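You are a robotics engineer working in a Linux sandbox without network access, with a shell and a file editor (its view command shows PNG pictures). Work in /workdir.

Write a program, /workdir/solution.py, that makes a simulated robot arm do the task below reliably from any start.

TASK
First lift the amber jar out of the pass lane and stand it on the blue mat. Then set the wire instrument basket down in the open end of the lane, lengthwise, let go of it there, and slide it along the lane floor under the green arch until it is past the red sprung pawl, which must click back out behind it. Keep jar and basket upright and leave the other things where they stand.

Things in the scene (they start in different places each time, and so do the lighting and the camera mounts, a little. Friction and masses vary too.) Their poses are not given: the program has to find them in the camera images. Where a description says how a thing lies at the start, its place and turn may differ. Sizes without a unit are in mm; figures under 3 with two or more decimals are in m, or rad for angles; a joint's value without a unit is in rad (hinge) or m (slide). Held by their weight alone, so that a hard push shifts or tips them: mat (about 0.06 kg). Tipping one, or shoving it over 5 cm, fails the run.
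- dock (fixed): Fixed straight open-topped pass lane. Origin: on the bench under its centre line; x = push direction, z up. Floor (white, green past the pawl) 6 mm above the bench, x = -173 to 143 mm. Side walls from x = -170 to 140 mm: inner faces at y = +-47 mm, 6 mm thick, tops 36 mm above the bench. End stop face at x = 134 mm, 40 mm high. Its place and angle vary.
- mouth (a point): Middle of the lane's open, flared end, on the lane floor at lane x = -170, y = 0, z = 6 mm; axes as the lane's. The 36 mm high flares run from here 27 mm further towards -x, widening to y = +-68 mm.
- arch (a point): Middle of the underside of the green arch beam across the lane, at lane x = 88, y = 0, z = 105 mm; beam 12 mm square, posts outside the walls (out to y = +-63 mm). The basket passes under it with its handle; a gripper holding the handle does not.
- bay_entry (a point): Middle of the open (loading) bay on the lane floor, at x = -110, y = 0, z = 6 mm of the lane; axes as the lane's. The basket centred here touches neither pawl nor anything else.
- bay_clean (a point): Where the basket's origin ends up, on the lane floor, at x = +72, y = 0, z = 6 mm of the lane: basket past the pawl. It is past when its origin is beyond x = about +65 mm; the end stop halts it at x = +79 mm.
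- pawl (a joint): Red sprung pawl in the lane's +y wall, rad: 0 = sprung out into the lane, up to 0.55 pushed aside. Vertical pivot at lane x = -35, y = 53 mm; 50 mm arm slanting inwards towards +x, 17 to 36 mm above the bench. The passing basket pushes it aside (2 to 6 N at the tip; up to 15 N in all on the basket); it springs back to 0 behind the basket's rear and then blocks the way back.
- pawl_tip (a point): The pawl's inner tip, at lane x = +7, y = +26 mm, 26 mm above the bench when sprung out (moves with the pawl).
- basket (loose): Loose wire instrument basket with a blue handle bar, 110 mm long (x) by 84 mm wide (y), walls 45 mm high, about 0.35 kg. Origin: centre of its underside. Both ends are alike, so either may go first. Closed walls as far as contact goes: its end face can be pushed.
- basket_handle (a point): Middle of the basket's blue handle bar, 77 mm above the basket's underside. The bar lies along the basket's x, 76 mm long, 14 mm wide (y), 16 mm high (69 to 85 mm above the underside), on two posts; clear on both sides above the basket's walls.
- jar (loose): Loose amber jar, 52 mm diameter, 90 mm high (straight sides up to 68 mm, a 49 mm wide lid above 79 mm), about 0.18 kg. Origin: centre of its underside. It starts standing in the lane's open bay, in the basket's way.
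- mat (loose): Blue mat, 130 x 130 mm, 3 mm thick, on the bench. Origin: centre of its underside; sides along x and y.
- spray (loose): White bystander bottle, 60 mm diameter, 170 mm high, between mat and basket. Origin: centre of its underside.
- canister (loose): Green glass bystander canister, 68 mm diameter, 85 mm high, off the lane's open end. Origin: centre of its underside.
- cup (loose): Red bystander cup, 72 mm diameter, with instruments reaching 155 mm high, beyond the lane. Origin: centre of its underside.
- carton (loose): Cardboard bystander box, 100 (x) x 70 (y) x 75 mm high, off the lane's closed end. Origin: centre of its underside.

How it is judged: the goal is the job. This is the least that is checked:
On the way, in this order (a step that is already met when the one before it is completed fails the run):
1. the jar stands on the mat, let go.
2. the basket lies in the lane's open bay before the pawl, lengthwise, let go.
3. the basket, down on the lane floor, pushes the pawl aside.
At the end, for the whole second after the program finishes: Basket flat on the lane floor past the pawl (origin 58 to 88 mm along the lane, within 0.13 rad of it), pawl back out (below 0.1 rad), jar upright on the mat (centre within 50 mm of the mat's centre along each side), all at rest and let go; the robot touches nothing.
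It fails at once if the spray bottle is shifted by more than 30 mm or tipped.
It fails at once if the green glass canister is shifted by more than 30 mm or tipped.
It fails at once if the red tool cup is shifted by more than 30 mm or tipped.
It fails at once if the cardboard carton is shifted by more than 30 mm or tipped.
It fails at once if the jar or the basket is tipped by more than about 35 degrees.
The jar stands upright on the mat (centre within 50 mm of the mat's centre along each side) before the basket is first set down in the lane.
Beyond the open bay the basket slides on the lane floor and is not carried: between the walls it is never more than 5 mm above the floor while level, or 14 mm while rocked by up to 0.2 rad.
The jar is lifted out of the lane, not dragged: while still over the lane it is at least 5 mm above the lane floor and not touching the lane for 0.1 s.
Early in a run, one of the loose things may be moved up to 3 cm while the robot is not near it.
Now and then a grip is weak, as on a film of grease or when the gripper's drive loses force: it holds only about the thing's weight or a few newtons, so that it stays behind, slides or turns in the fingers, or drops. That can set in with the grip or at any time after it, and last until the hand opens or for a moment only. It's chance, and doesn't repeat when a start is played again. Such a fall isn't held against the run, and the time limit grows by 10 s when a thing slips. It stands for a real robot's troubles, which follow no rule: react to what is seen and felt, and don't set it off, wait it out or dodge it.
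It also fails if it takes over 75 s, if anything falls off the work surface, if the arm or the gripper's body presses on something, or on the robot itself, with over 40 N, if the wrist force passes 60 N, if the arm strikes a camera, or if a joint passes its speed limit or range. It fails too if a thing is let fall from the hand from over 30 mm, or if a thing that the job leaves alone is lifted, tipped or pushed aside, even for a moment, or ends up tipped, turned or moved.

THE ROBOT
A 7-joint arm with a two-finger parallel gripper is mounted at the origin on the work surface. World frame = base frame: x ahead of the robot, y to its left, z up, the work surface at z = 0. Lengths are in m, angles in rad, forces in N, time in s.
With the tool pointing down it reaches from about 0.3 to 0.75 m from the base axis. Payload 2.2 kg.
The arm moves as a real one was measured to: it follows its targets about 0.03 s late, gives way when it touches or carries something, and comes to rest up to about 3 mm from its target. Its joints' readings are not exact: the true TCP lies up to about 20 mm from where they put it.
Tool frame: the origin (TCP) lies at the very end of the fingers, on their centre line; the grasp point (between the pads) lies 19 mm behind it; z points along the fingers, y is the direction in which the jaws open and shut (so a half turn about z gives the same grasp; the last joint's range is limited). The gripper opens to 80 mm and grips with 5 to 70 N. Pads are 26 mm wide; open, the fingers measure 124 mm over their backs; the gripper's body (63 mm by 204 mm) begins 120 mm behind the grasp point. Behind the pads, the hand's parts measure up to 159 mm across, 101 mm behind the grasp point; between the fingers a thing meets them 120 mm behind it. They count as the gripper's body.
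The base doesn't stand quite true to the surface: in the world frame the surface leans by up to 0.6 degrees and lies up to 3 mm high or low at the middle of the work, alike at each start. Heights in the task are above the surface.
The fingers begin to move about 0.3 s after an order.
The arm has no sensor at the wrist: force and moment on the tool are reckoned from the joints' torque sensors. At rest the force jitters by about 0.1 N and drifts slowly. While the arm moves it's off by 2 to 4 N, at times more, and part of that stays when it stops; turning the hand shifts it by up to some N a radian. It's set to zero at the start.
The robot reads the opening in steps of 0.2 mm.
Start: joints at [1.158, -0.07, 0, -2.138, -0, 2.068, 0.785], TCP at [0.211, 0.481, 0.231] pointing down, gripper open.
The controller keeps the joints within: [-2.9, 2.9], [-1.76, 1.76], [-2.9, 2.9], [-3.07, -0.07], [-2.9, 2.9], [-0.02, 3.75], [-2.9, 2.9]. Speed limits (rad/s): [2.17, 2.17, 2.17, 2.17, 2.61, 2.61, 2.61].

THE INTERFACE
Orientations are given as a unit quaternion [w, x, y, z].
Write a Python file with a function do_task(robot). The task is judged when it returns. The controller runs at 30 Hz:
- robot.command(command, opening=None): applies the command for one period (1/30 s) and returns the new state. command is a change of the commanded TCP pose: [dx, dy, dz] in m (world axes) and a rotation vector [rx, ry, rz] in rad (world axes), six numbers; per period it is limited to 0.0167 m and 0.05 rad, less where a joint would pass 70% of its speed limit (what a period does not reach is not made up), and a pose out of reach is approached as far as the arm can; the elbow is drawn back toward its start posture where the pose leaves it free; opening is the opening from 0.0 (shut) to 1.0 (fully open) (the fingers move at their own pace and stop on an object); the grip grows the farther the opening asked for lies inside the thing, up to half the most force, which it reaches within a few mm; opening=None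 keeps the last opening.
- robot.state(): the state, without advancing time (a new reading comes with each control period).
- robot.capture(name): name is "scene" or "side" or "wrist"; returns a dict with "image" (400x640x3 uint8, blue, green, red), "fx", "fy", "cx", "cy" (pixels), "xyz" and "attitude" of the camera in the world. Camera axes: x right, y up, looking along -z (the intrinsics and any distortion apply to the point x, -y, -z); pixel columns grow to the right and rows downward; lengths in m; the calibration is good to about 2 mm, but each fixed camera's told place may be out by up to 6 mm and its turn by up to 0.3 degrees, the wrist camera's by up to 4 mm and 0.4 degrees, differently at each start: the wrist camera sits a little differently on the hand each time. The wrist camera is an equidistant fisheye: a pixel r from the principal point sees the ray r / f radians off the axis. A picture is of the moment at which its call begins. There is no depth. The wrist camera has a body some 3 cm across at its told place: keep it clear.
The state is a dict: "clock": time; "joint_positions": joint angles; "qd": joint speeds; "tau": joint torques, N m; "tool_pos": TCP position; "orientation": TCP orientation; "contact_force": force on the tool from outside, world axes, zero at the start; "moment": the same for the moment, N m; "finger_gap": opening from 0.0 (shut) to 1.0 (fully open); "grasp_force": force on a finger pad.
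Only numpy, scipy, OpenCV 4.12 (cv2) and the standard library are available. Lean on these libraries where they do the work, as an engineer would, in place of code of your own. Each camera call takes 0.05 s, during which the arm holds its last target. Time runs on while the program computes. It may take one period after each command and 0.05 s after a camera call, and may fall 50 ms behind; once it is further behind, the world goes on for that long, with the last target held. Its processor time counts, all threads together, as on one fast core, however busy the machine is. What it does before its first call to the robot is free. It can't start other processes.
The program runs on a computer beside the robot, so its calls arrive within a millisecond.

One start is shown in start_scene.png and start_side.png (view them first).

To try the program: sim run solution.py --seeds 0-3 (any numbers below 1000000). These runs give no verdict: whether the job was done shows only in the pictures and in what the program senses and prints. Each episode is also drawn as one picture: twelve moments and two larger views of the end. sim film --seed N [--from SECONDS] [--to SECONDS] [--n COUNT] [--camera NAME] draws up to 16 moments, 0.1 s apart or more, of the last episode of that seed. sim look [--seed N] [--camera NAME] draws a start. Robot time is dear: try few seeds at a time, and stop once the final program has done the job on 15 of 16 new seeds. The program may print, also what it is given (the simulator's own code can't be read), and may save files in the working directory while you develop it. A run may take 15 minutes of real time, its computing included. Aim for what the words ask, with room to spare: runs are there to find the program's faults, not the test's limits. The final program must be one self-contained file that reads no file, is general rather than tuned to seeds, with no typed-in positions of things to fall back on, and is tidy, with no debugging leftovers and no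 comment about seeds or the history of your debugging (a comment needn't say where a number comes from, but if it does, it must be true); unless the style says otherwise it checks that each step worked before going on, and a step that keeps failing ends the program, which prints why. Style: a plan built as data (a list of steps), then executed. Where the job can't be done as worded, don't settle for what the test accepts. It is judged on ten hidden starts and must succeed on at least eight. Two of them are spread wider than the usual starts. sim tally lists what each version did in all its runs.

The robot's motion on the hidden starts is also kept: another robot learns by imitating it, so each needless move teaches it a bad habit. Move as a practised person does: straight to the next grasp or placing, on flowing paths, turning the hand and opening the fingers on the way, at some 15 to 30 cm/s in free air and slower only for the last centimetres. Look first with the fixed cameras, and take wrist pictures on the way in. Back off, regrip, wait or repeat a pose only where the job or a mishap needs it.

View /workdir/start_scene.png

View /workdir/start_side.png

```bash
cd /workdir; ls -la; sim --help; sim run --help; sim look --help; sim film --help; nproc; python3 -V
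```

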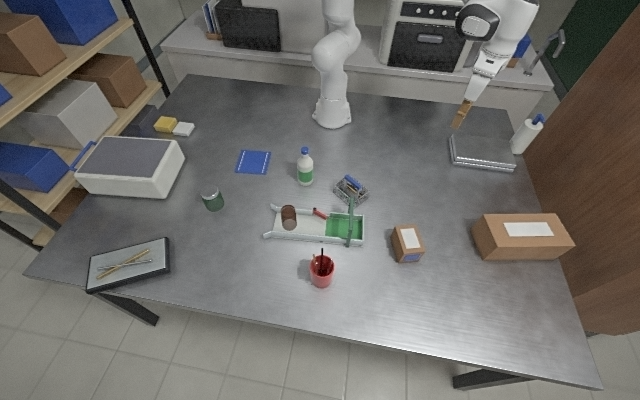

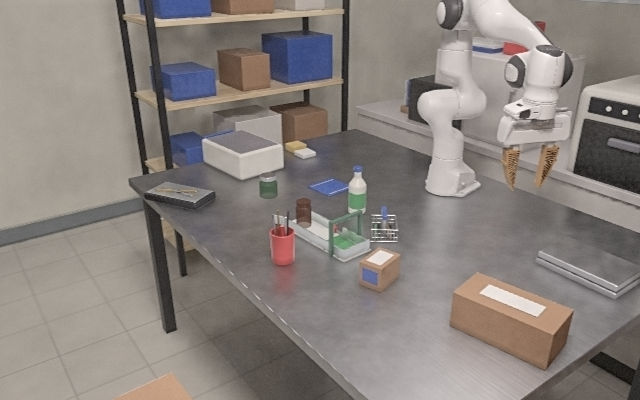

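```text
total 704
drwxr-xr-x  3 agent agent   4096 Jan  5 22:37 .
drwxr-xr-x 23 root  root    4096 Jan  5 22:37 ..
drwxr-xr-x  2 agent agent   4096 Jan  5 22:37 pics
-rw-r--r--  1 agent agent 355891 Jan  1  1970 start_scene.png
-rw-r--r--  1 agent agent 350670 Jan  1  1970 start_side.png
usage: sim [-h] {run,look,film,tally} ...

positional arguments:
  {run,look,film,tally}

options:
  -h, --help            show this help message and exit
usage: sim run [-h] [--seeds SEEDS] [--film] program

positional arguments:
  program

options:
  -h, --help     show this help message and exit
  --seeds SEEDS
  --film
usage: sim look [-h] [--seed SEED] [--camera CAMERA]

options:
  -h, --help       show this help message and exit
  --seed SEED
  --camera CAMERA
usage: sim film [-h] [--seed SEED] [--from START] [--to STOP] [--n N]
                [--camera CAMERA]

options:
  -h, --help       show this help message and exit
  --seed SEED
  --from START
  --to STOP
  --n N
  --camera CAMERA
4
Python 3.13.15
```

```bash
cd /workdir; mkdir -p dev data; cat > dev/cap.py <<'E'
import pickle, os, glob
def do_task(robot):
    d={n:robot.capture(n) for n in ("scene","side","wrist")}
    d['state']=robot.state()
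    k=len(glob.glob('/workdir/data/start_*.pkl'))
    pickle.dump(d,open('/workdir/data/start_%d.pkl'%k,'wb'))
    for n in ("scene","side","wrist"):
        print(n,{a:b for a,b in d[n].items() if a!='image'})
    print(d['state'], os.getcwd())
E
time sim run dev/cap.py --seeds 0; ls data pics; time sim look --seed 1; sim look --seed 1 --camera wrist; ls pics; sim tally
```

```text
seed 0: ran (1.45 s)
  peaks (forces smoothed over 0.04 s; joint_speed as a share of its limit): {'wrist_N': 0.02, 'joint_speed': 0.0}
  printed:
    scene {'fx': 287.4138308832086, 'fy': 287.4138308832086, 'cx': 313.6842448935461, 'cy': 202.40585331718984, 'xyz': array([1.11638371, 0.13409355, 0.88179355]), 'attitude': array([0.58906174, 0.18841085, 0.23754668, 0.7490522 ])}
    side {'fx': 537.8881949924277, 'fy': 537.8881949924277, 'cx': 328.9714295079169, 'cy': 208.43258337578067, 'xyz': array([1.52327737, 1.28451945, 0.77627394]), 'attitude': array([0.25052751, 0.1750742 , 0.52167293, 0.79651889])}
    wrist {'fx': 309.70691628693146, 'fy': 309.70691628693146, 'cx': 321.6755807526393, 'cy': 195.39079550913522, 'xyz': array([0.25307686, 0.53473099, 0.41566379]), 'attitude': array([ 0.97254098, -0.11099165,  0.02324372, -0.20323538])}
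    {'clock': 0.15, 'joint_positions': array([ 1.15775003e+00, -7.09506556e-02,  3.14902928e-06, -2.14066760e+00,
            7.03762248e-06,  2.06804323e+00,  7.85022504e-01]), 'qd': array([-0.00191072,  0.00032042,  0.00054966, -0.00112431,  0.002328  ,
            0.0026291 , -0.00104447]), 'tau': array([  0.15210219, -28.20301858,   0.07881621,  23.56824879,
             0.54824376,   2.65924641,   0.06424762]), 'tool_pos': array([0.2103444 , 0.47996403, 0.23031429]), 'orientation': array([ 4.55343800e-04,  8.37084561e-01,  5.47072881e-01, -7.02138039e-04]), 'contact_force': array([-0.00772995,  0.00433838, -0.01935606]), 'moment': array([ 0.00128973, -0.01179736, -0.00355925]), 'grasp_force': 0.0, 'finger_gap': 1.0001739130434784} /workdir
1 run
data:
start_0.pkl

pics:
picture: /workdir/pics/look_1.png
picture: /workdir/pics/look_2.png
look_1.png
look_2.png
version 1, dev/cap.py: 1 runs, on seeds 0; peak wrist force 0 N, highest fall 0 mm, largest shift of a thing to be left alone 0 mm
The program as it stands hasn't run.

real	0m1.980s
user	0m0.016s
sys	0m0.008s

real	0m1.176s
user	0m0.019s
sys	0m0.004s
```

View /workdir/pics/look_1.png

View /workdir/pics/look_2.png

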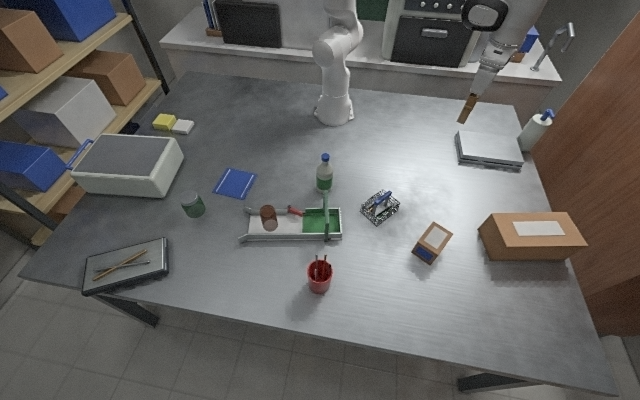

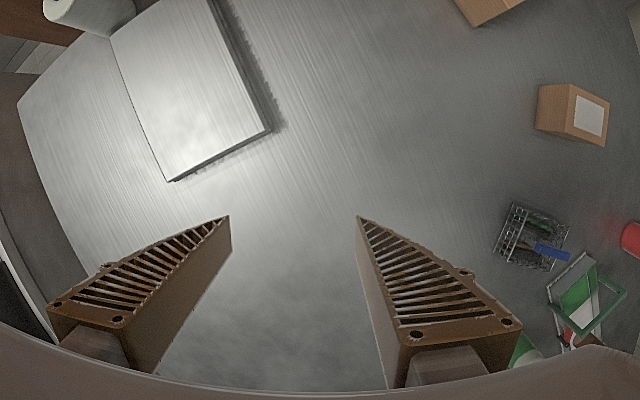

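```bash
cd /workdir; sed -i '/print/d;/for n in ("scene","side","wrist"):$/d' dev/cap.py; cat dev/cap.py; for s in 1 2 3 4 5 6 7; do sim run dev/cap.py --seeds $s >/dev/null; done; ls data
cat > dev/mont.py <<'E'
import pickle,cv2,numpy as np
rows=[];rows2=[]
for k in range(8):
    d=pickle.load(open(f'data/start_{k}.pkl','rb'))
    for n in ('scene','side','wrist'): print(k,n,d[n]['xyz'].round(4),d[n]['attitude'].round(4),round(d[n]['fx'],1),round(d[n]['cx'],1),round(d[n]['cy'],1), list(d[n].keys()) if k==0 else '')
    rows.append(cv2.resize(d['scene']['image'][120:310,160:470],None,fx=2.5,fy=2.5,interpolation=cv2.INTER_CUBIC))
    rows2.append(cv2.resize(d['side']['image'][140:310,210:470],None,fx=3,fy=3,interpolation=cv2.INTER_CUBIC))
cv2.imwrite('pics/m1.png',np.vstack([np.hstack(rows[i:i+2]) for i in range(0,8,2)]))
cv2.imwrite('pics/m2.png',np.vstack([np.hstack(rows2[i:i+2]) for i in range(0,8,2)]))
E
python3 dev/mont.py
```

View /workdir/pics/m1.png

View /workdir/pics/m2.png

```text
import pickle, os, glob
def do_task(robot):
    d={n:robot.capture(n) for n in ("scene","side","wrist")}
    d['state']=robot.state()
    k=len(glob.glob('/workdir/data/start_*.pkl'))
    pickle.dump(d,open('/workdir/data/start_%d.pkl'%k,'wb'))
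start_0.pkl
start_1.pkl
start_2.pkl
start_3.pkl
start_4.pkl
start_5.pkl
start_6.pkl
start_7.pkl
0 scene [1.1164 0.1341 0.8818] [0.5891 0.1884 0.2375 0.7491] 287.4 313.7 202.4 ['image', 'fx', 'fy', 'cx', 'cy', 'xyz', 'attitude']
0 side [1.5233 1.2845 0.7763] [0.2505 0.1751 0.5217 0.7965] 537.9 329.0 208.4 ['image', 'fx', 'fy', 'cx', 'cy', 'xyz', 'attitude']
0 wrist [0.2531 0.5347 0.4157] [ 0.9725 -0.111   0.0232 -0.2032] 309.7 321.7 195.4 ['image', 'fx', 'fy', 'cx', 'cy', 'xyz', 'attitude']
1 scene [1.1191 0.1125 0.8435] [0.6078 0.1992 0.2377 0.731 ] 287.4 313.7 202.4 
1 side [1.5229 1.2989 0.7906] [0.2695 0.1633 0.5228 0.7921] 537.9 329.0 208.4 
1 wrist [0.2531 0.5347 0.4157] [ 0.9725 -0.111   0.0232 -0.2032] 309.7 321.7 195.4 
2 scene [1.1357 0.1402 0.8675] [0.588  0.1841 0.248  0.7476] 287.4 313.7 202.4 
2 side [1.5192 1.3029 0.8124] [0.2504 0.1635 0.5158 0.8028] 537.9 329.0 208.4 
2 wrist [0.2531 0.5347 0.4157] [ 0.9725 -0.111   0.0232 -0.2032] 309.7 321.7 195.4 
3 scene [1.1349 0.1247 0.8689] [0.594  0.1874 0.2427 0.7437] 287.4 313.7 202.4 
3 side [1.5028 1.3084 0.7769] [0.2509 0.17   0.5294 0.7924] 537.9 329.0 208.4 
3 wrist [0.2531 0.5347 0.4157] [ 0.9725 -0.111   0.0232 -0.2032] 309.7 321.7 195.4 
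4 scene [1.1325 0.1498 0.8684] [0.5967 0.1971 0.251  0.7363] 287.4 313.7 202.4 
4 side [1.5385 1.2718 0.8053] [0.2641 0.176  0.5183 0.7941] 537.9 329.0 208.4 
4 wrist [0.2531 0.5347 0.4157] [ 0.9725 -0.111   0.0232 -0.2032] 309.7 321.7 195.4 
5 scene [1.1227 0.1218 0.8677] [0.5849 0.1902 0.2375 0.7519] 287.4 313.7 202.4 
5 side [1.5059 1.2956 0.7961] [0.2658 0.161  0.5261 0.7916] 537.9 329.0 208.4 
5 wrist [0.2531 0.5347 0.4157] [ 0.9725 -0.111   0.0232 -0.2032] 309.7 321.7 195.4 
6 scene [1.118  0.1283 0.8744] [0.6014 0.1902 0.2362 0.7392] 287.4 313.7 202.4 
6 side [1.5234 1.2851 0.7895] [0.252  0.1791 0.5235 0.794 ] 537.9 329.0 208.4 
6 wrist [0.2531 0.5347 0.4157] [ 0.9725 -0.111   0.0232 -0.2032] 309.7 321.7 195.4 
7 scene [1.1106 0.1167 0.8428] [0.601  0.1866 0.2447 0.7376] 287.4 313.7 202.4 
7 side [1.5049 1.2804 0.7968] [0.274  0.1606 0.5174 0.7946] 537.9 329.0 208.4 
7 wrist [0.2531 0.5347 0.4157] [ 0.9725 -0.111   0.0232 -0.2032] 309.7 321.7 195.4
```

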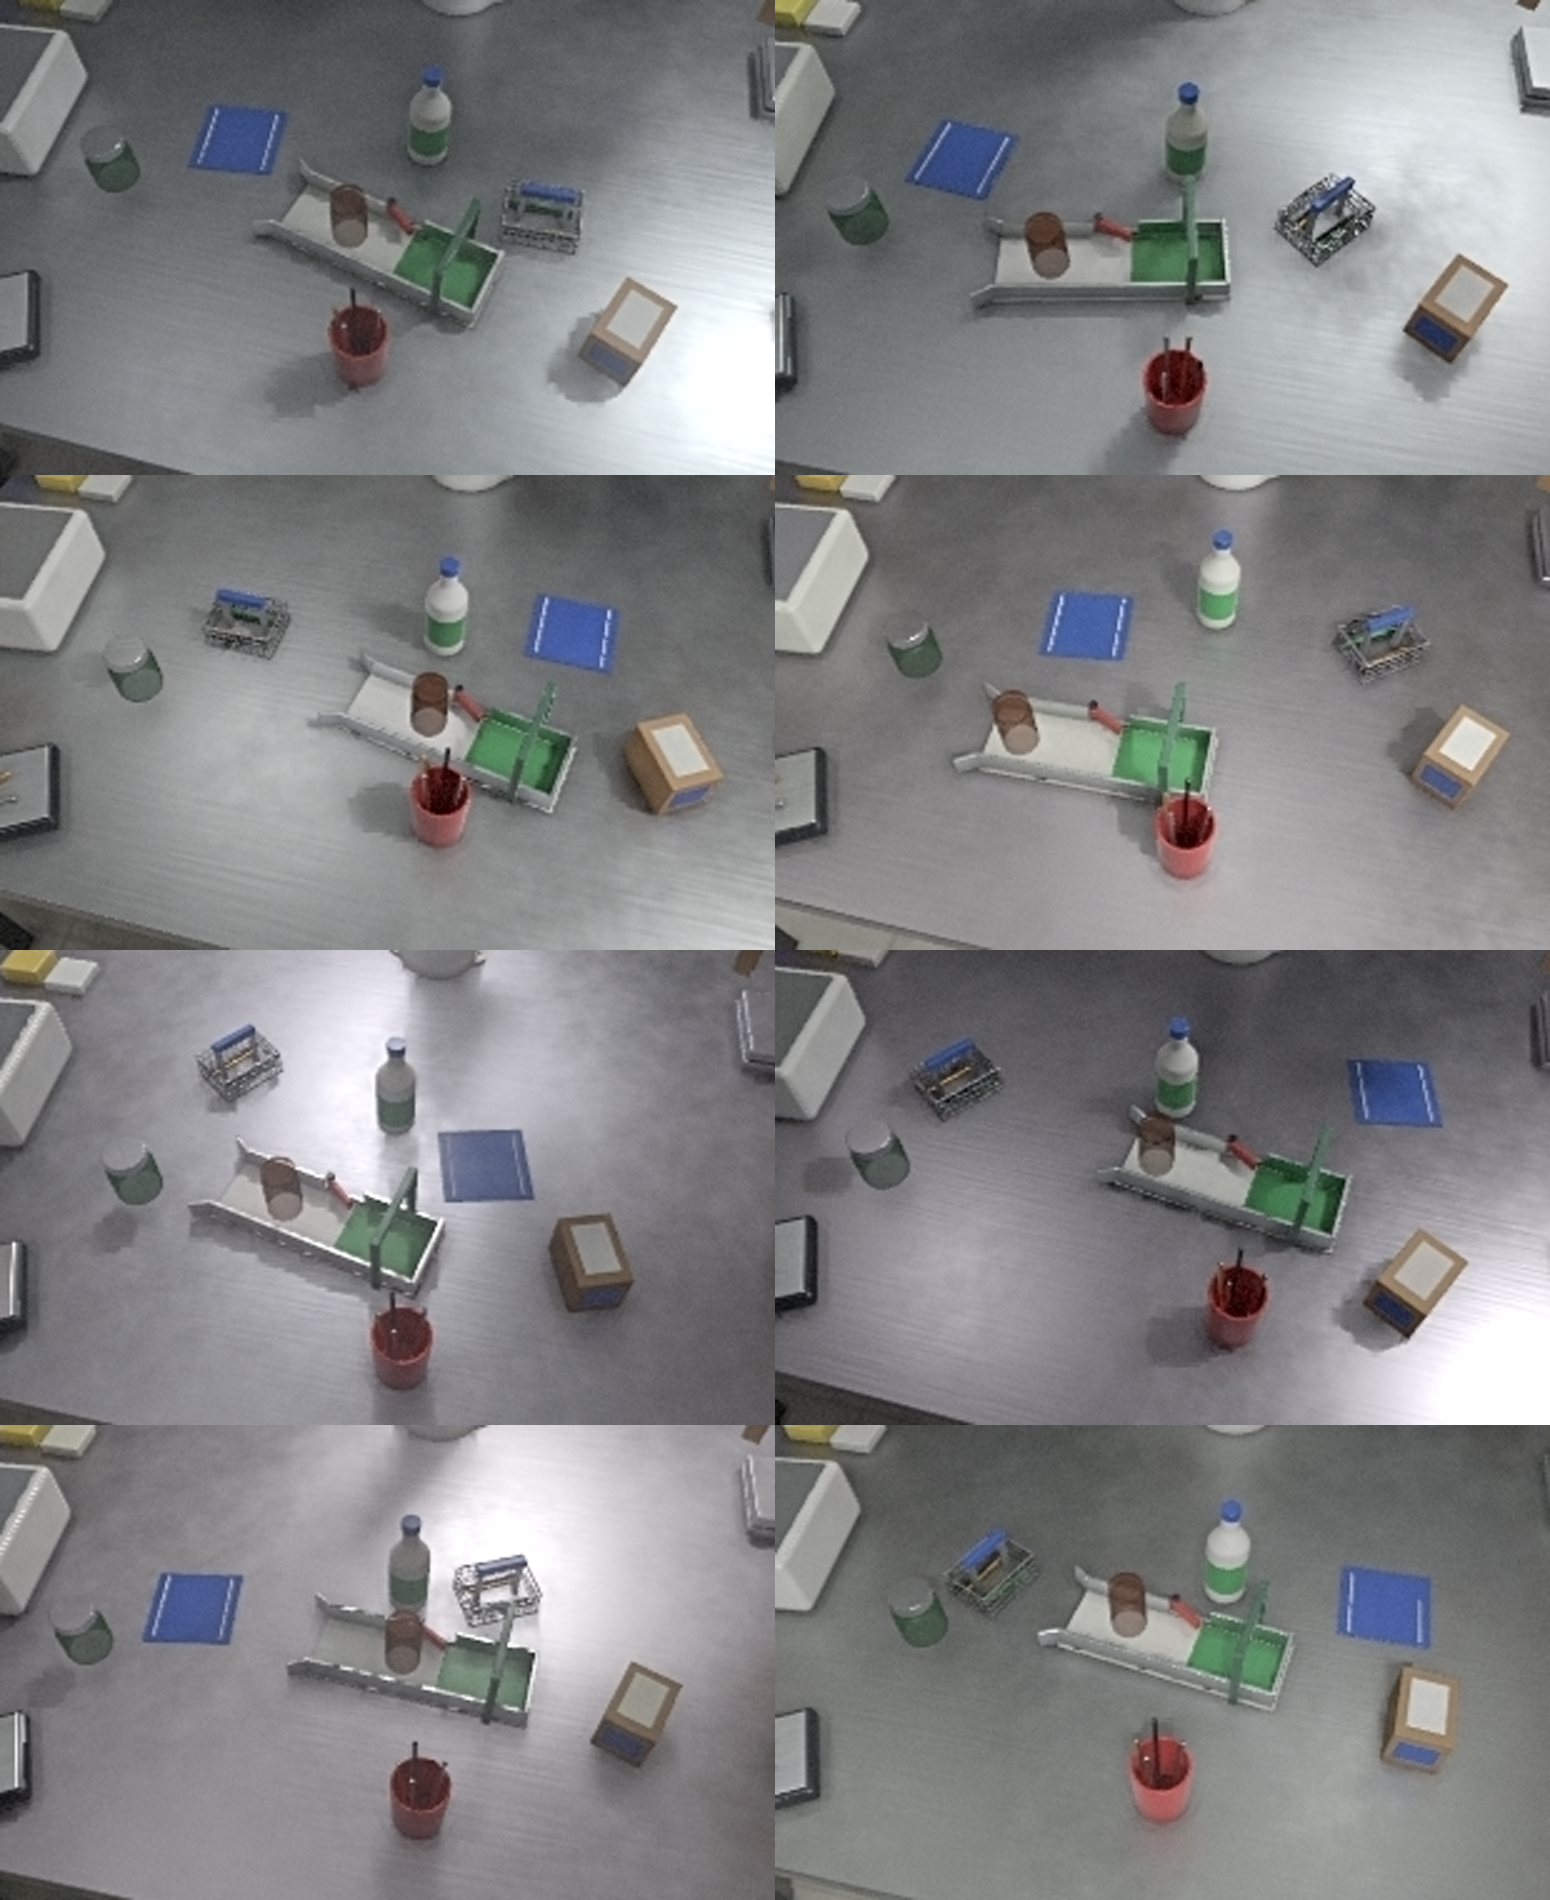

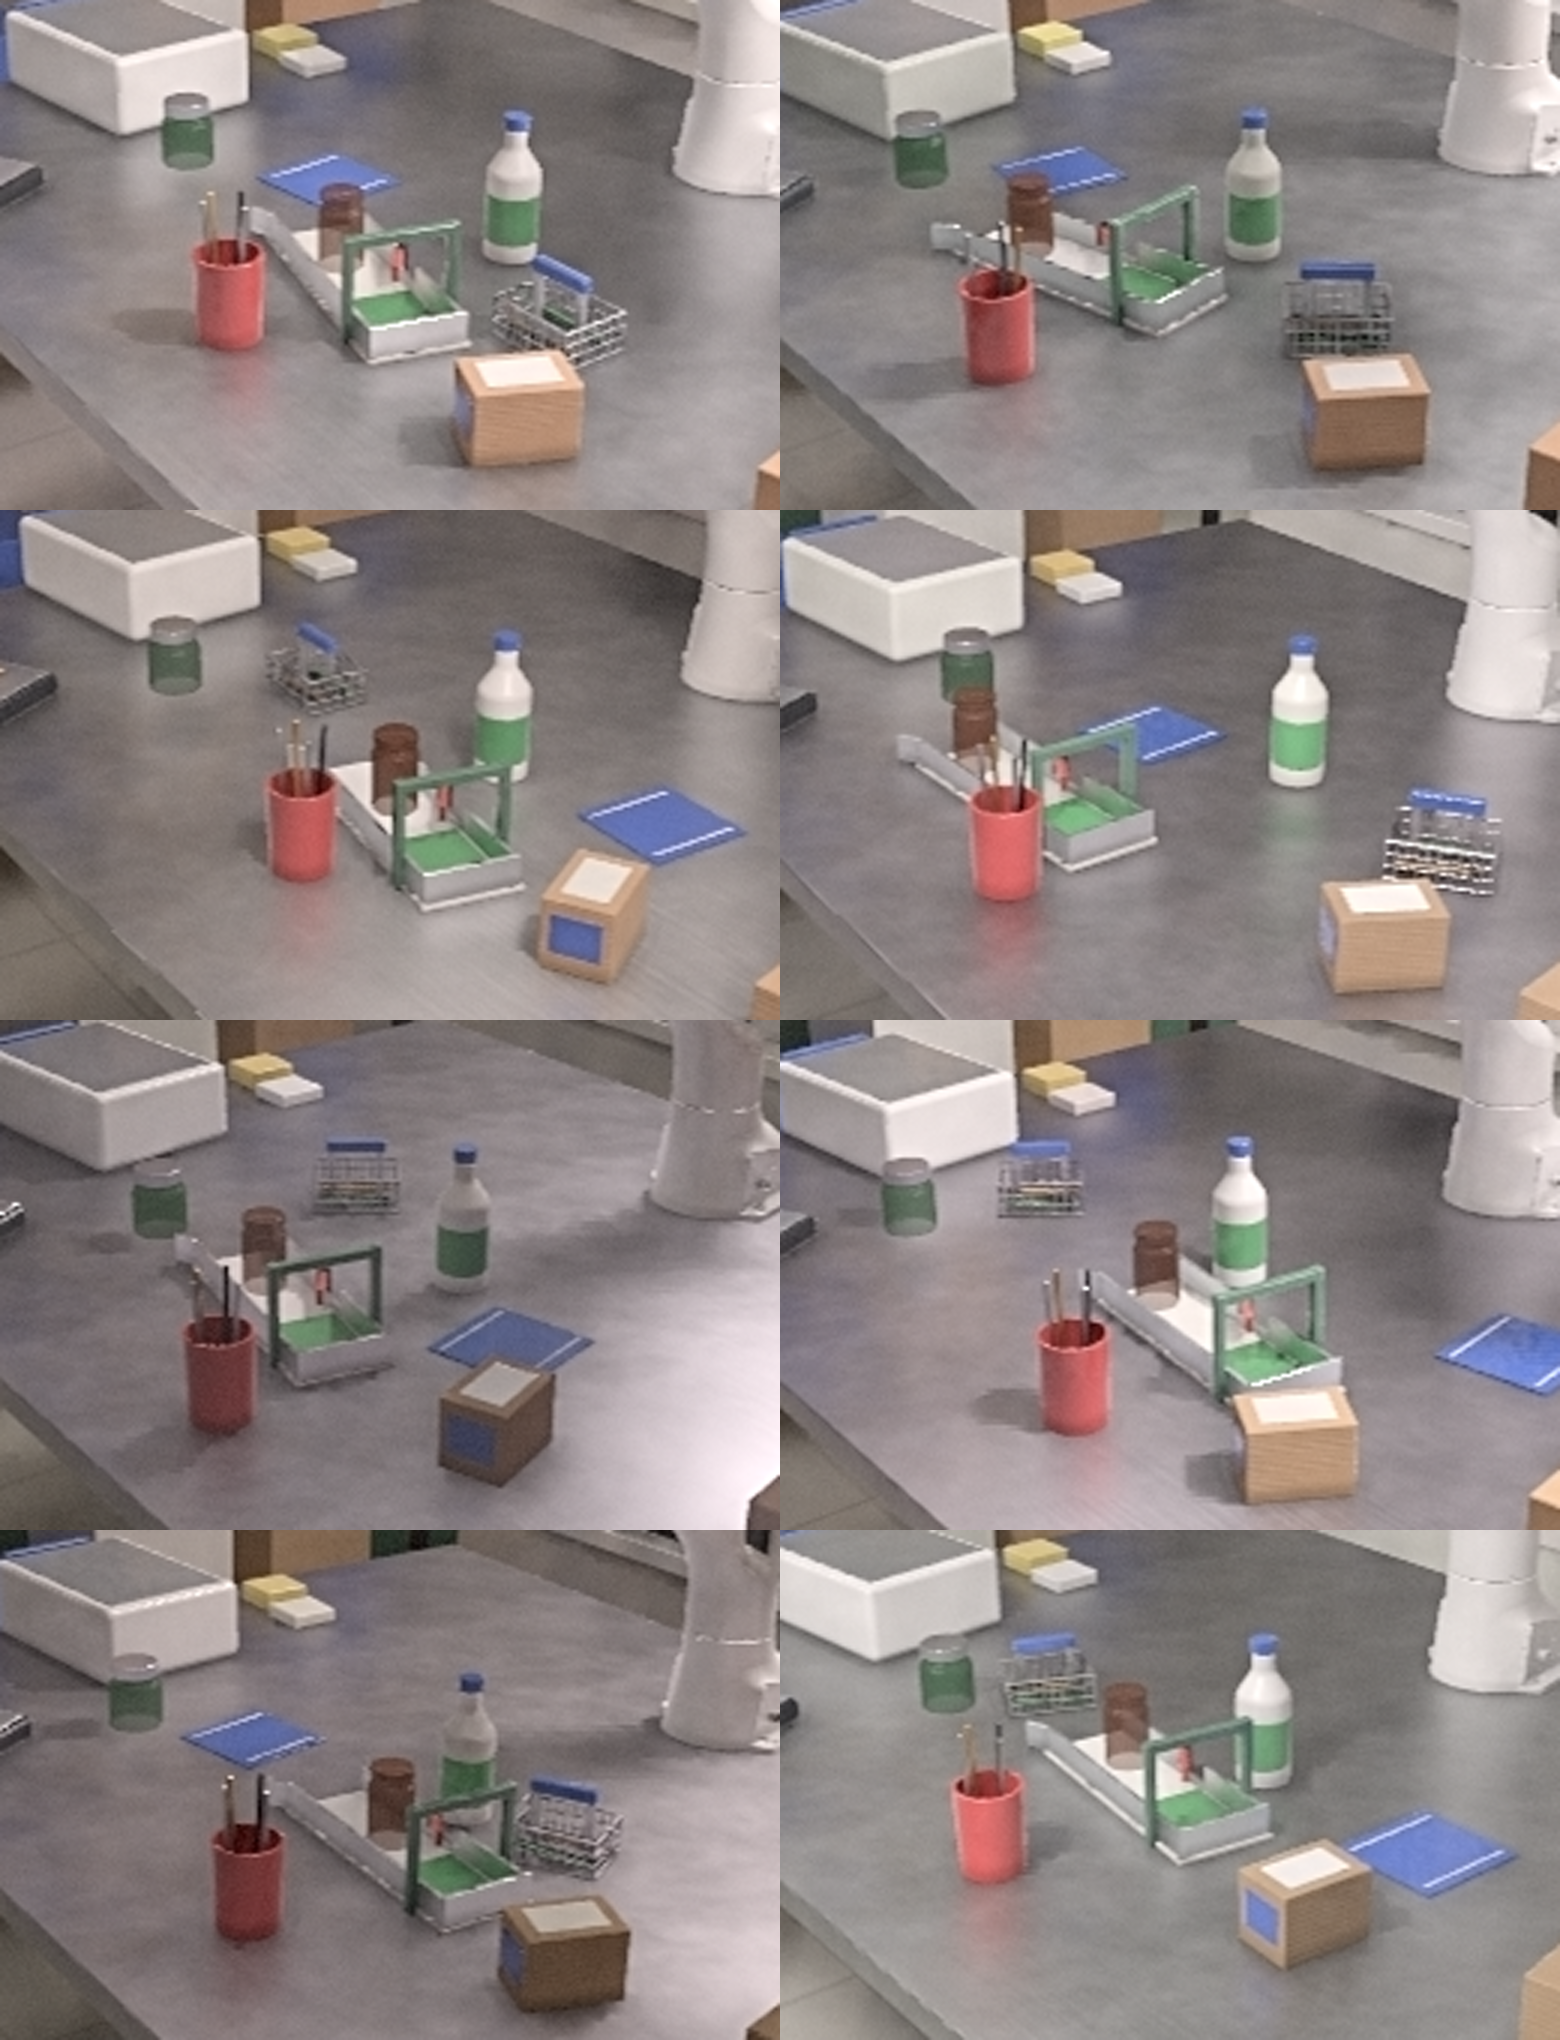

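```bash
cd /workdir; cat > dev/chan.py <<'E'
import pickle,cv2,numpy as np
def chans(im):
    f=cv2.GaussianBlur(im.astype(np.float32),(0,0),0.7)
    s=f[::4,::4].reshape(-1,3)+8
    wb=np.median(s/s.mean(1,keepdims=True),0)
    b,g,r=cv2.split(f/wb)
    t=(b+g+r)/3+20
    return (b-np.maximum(r,g))/t,(g-np.maximum(r,b))/t,(r-np.maximum(g,b))/t
for n,sl in (('scene',np.s_[120:310,160:470]),('side',np.s_[130:320,190:500])):
    rows=[]
    for k in range(8):
        d=pickle.load(open(f'data/start_{k}.pkl','rb'))
        c=np.dstack(chans(d[n]['image']))
        rows.append(cv2.resize(np.clip(c[sl]*800,0,255).astype(np.uint8),None,fx=2.5,fy=2.5,interpolation=cv2.INTER_NEAREST))
    cv2.imwrite(f'pics/c_{n}.png',np.vstack([np.hstack(rows[i:i+2]) for i in range(0,8,2)]))
E
python3 dev/chan.py
```

View /workdir/pics/c_scene.png

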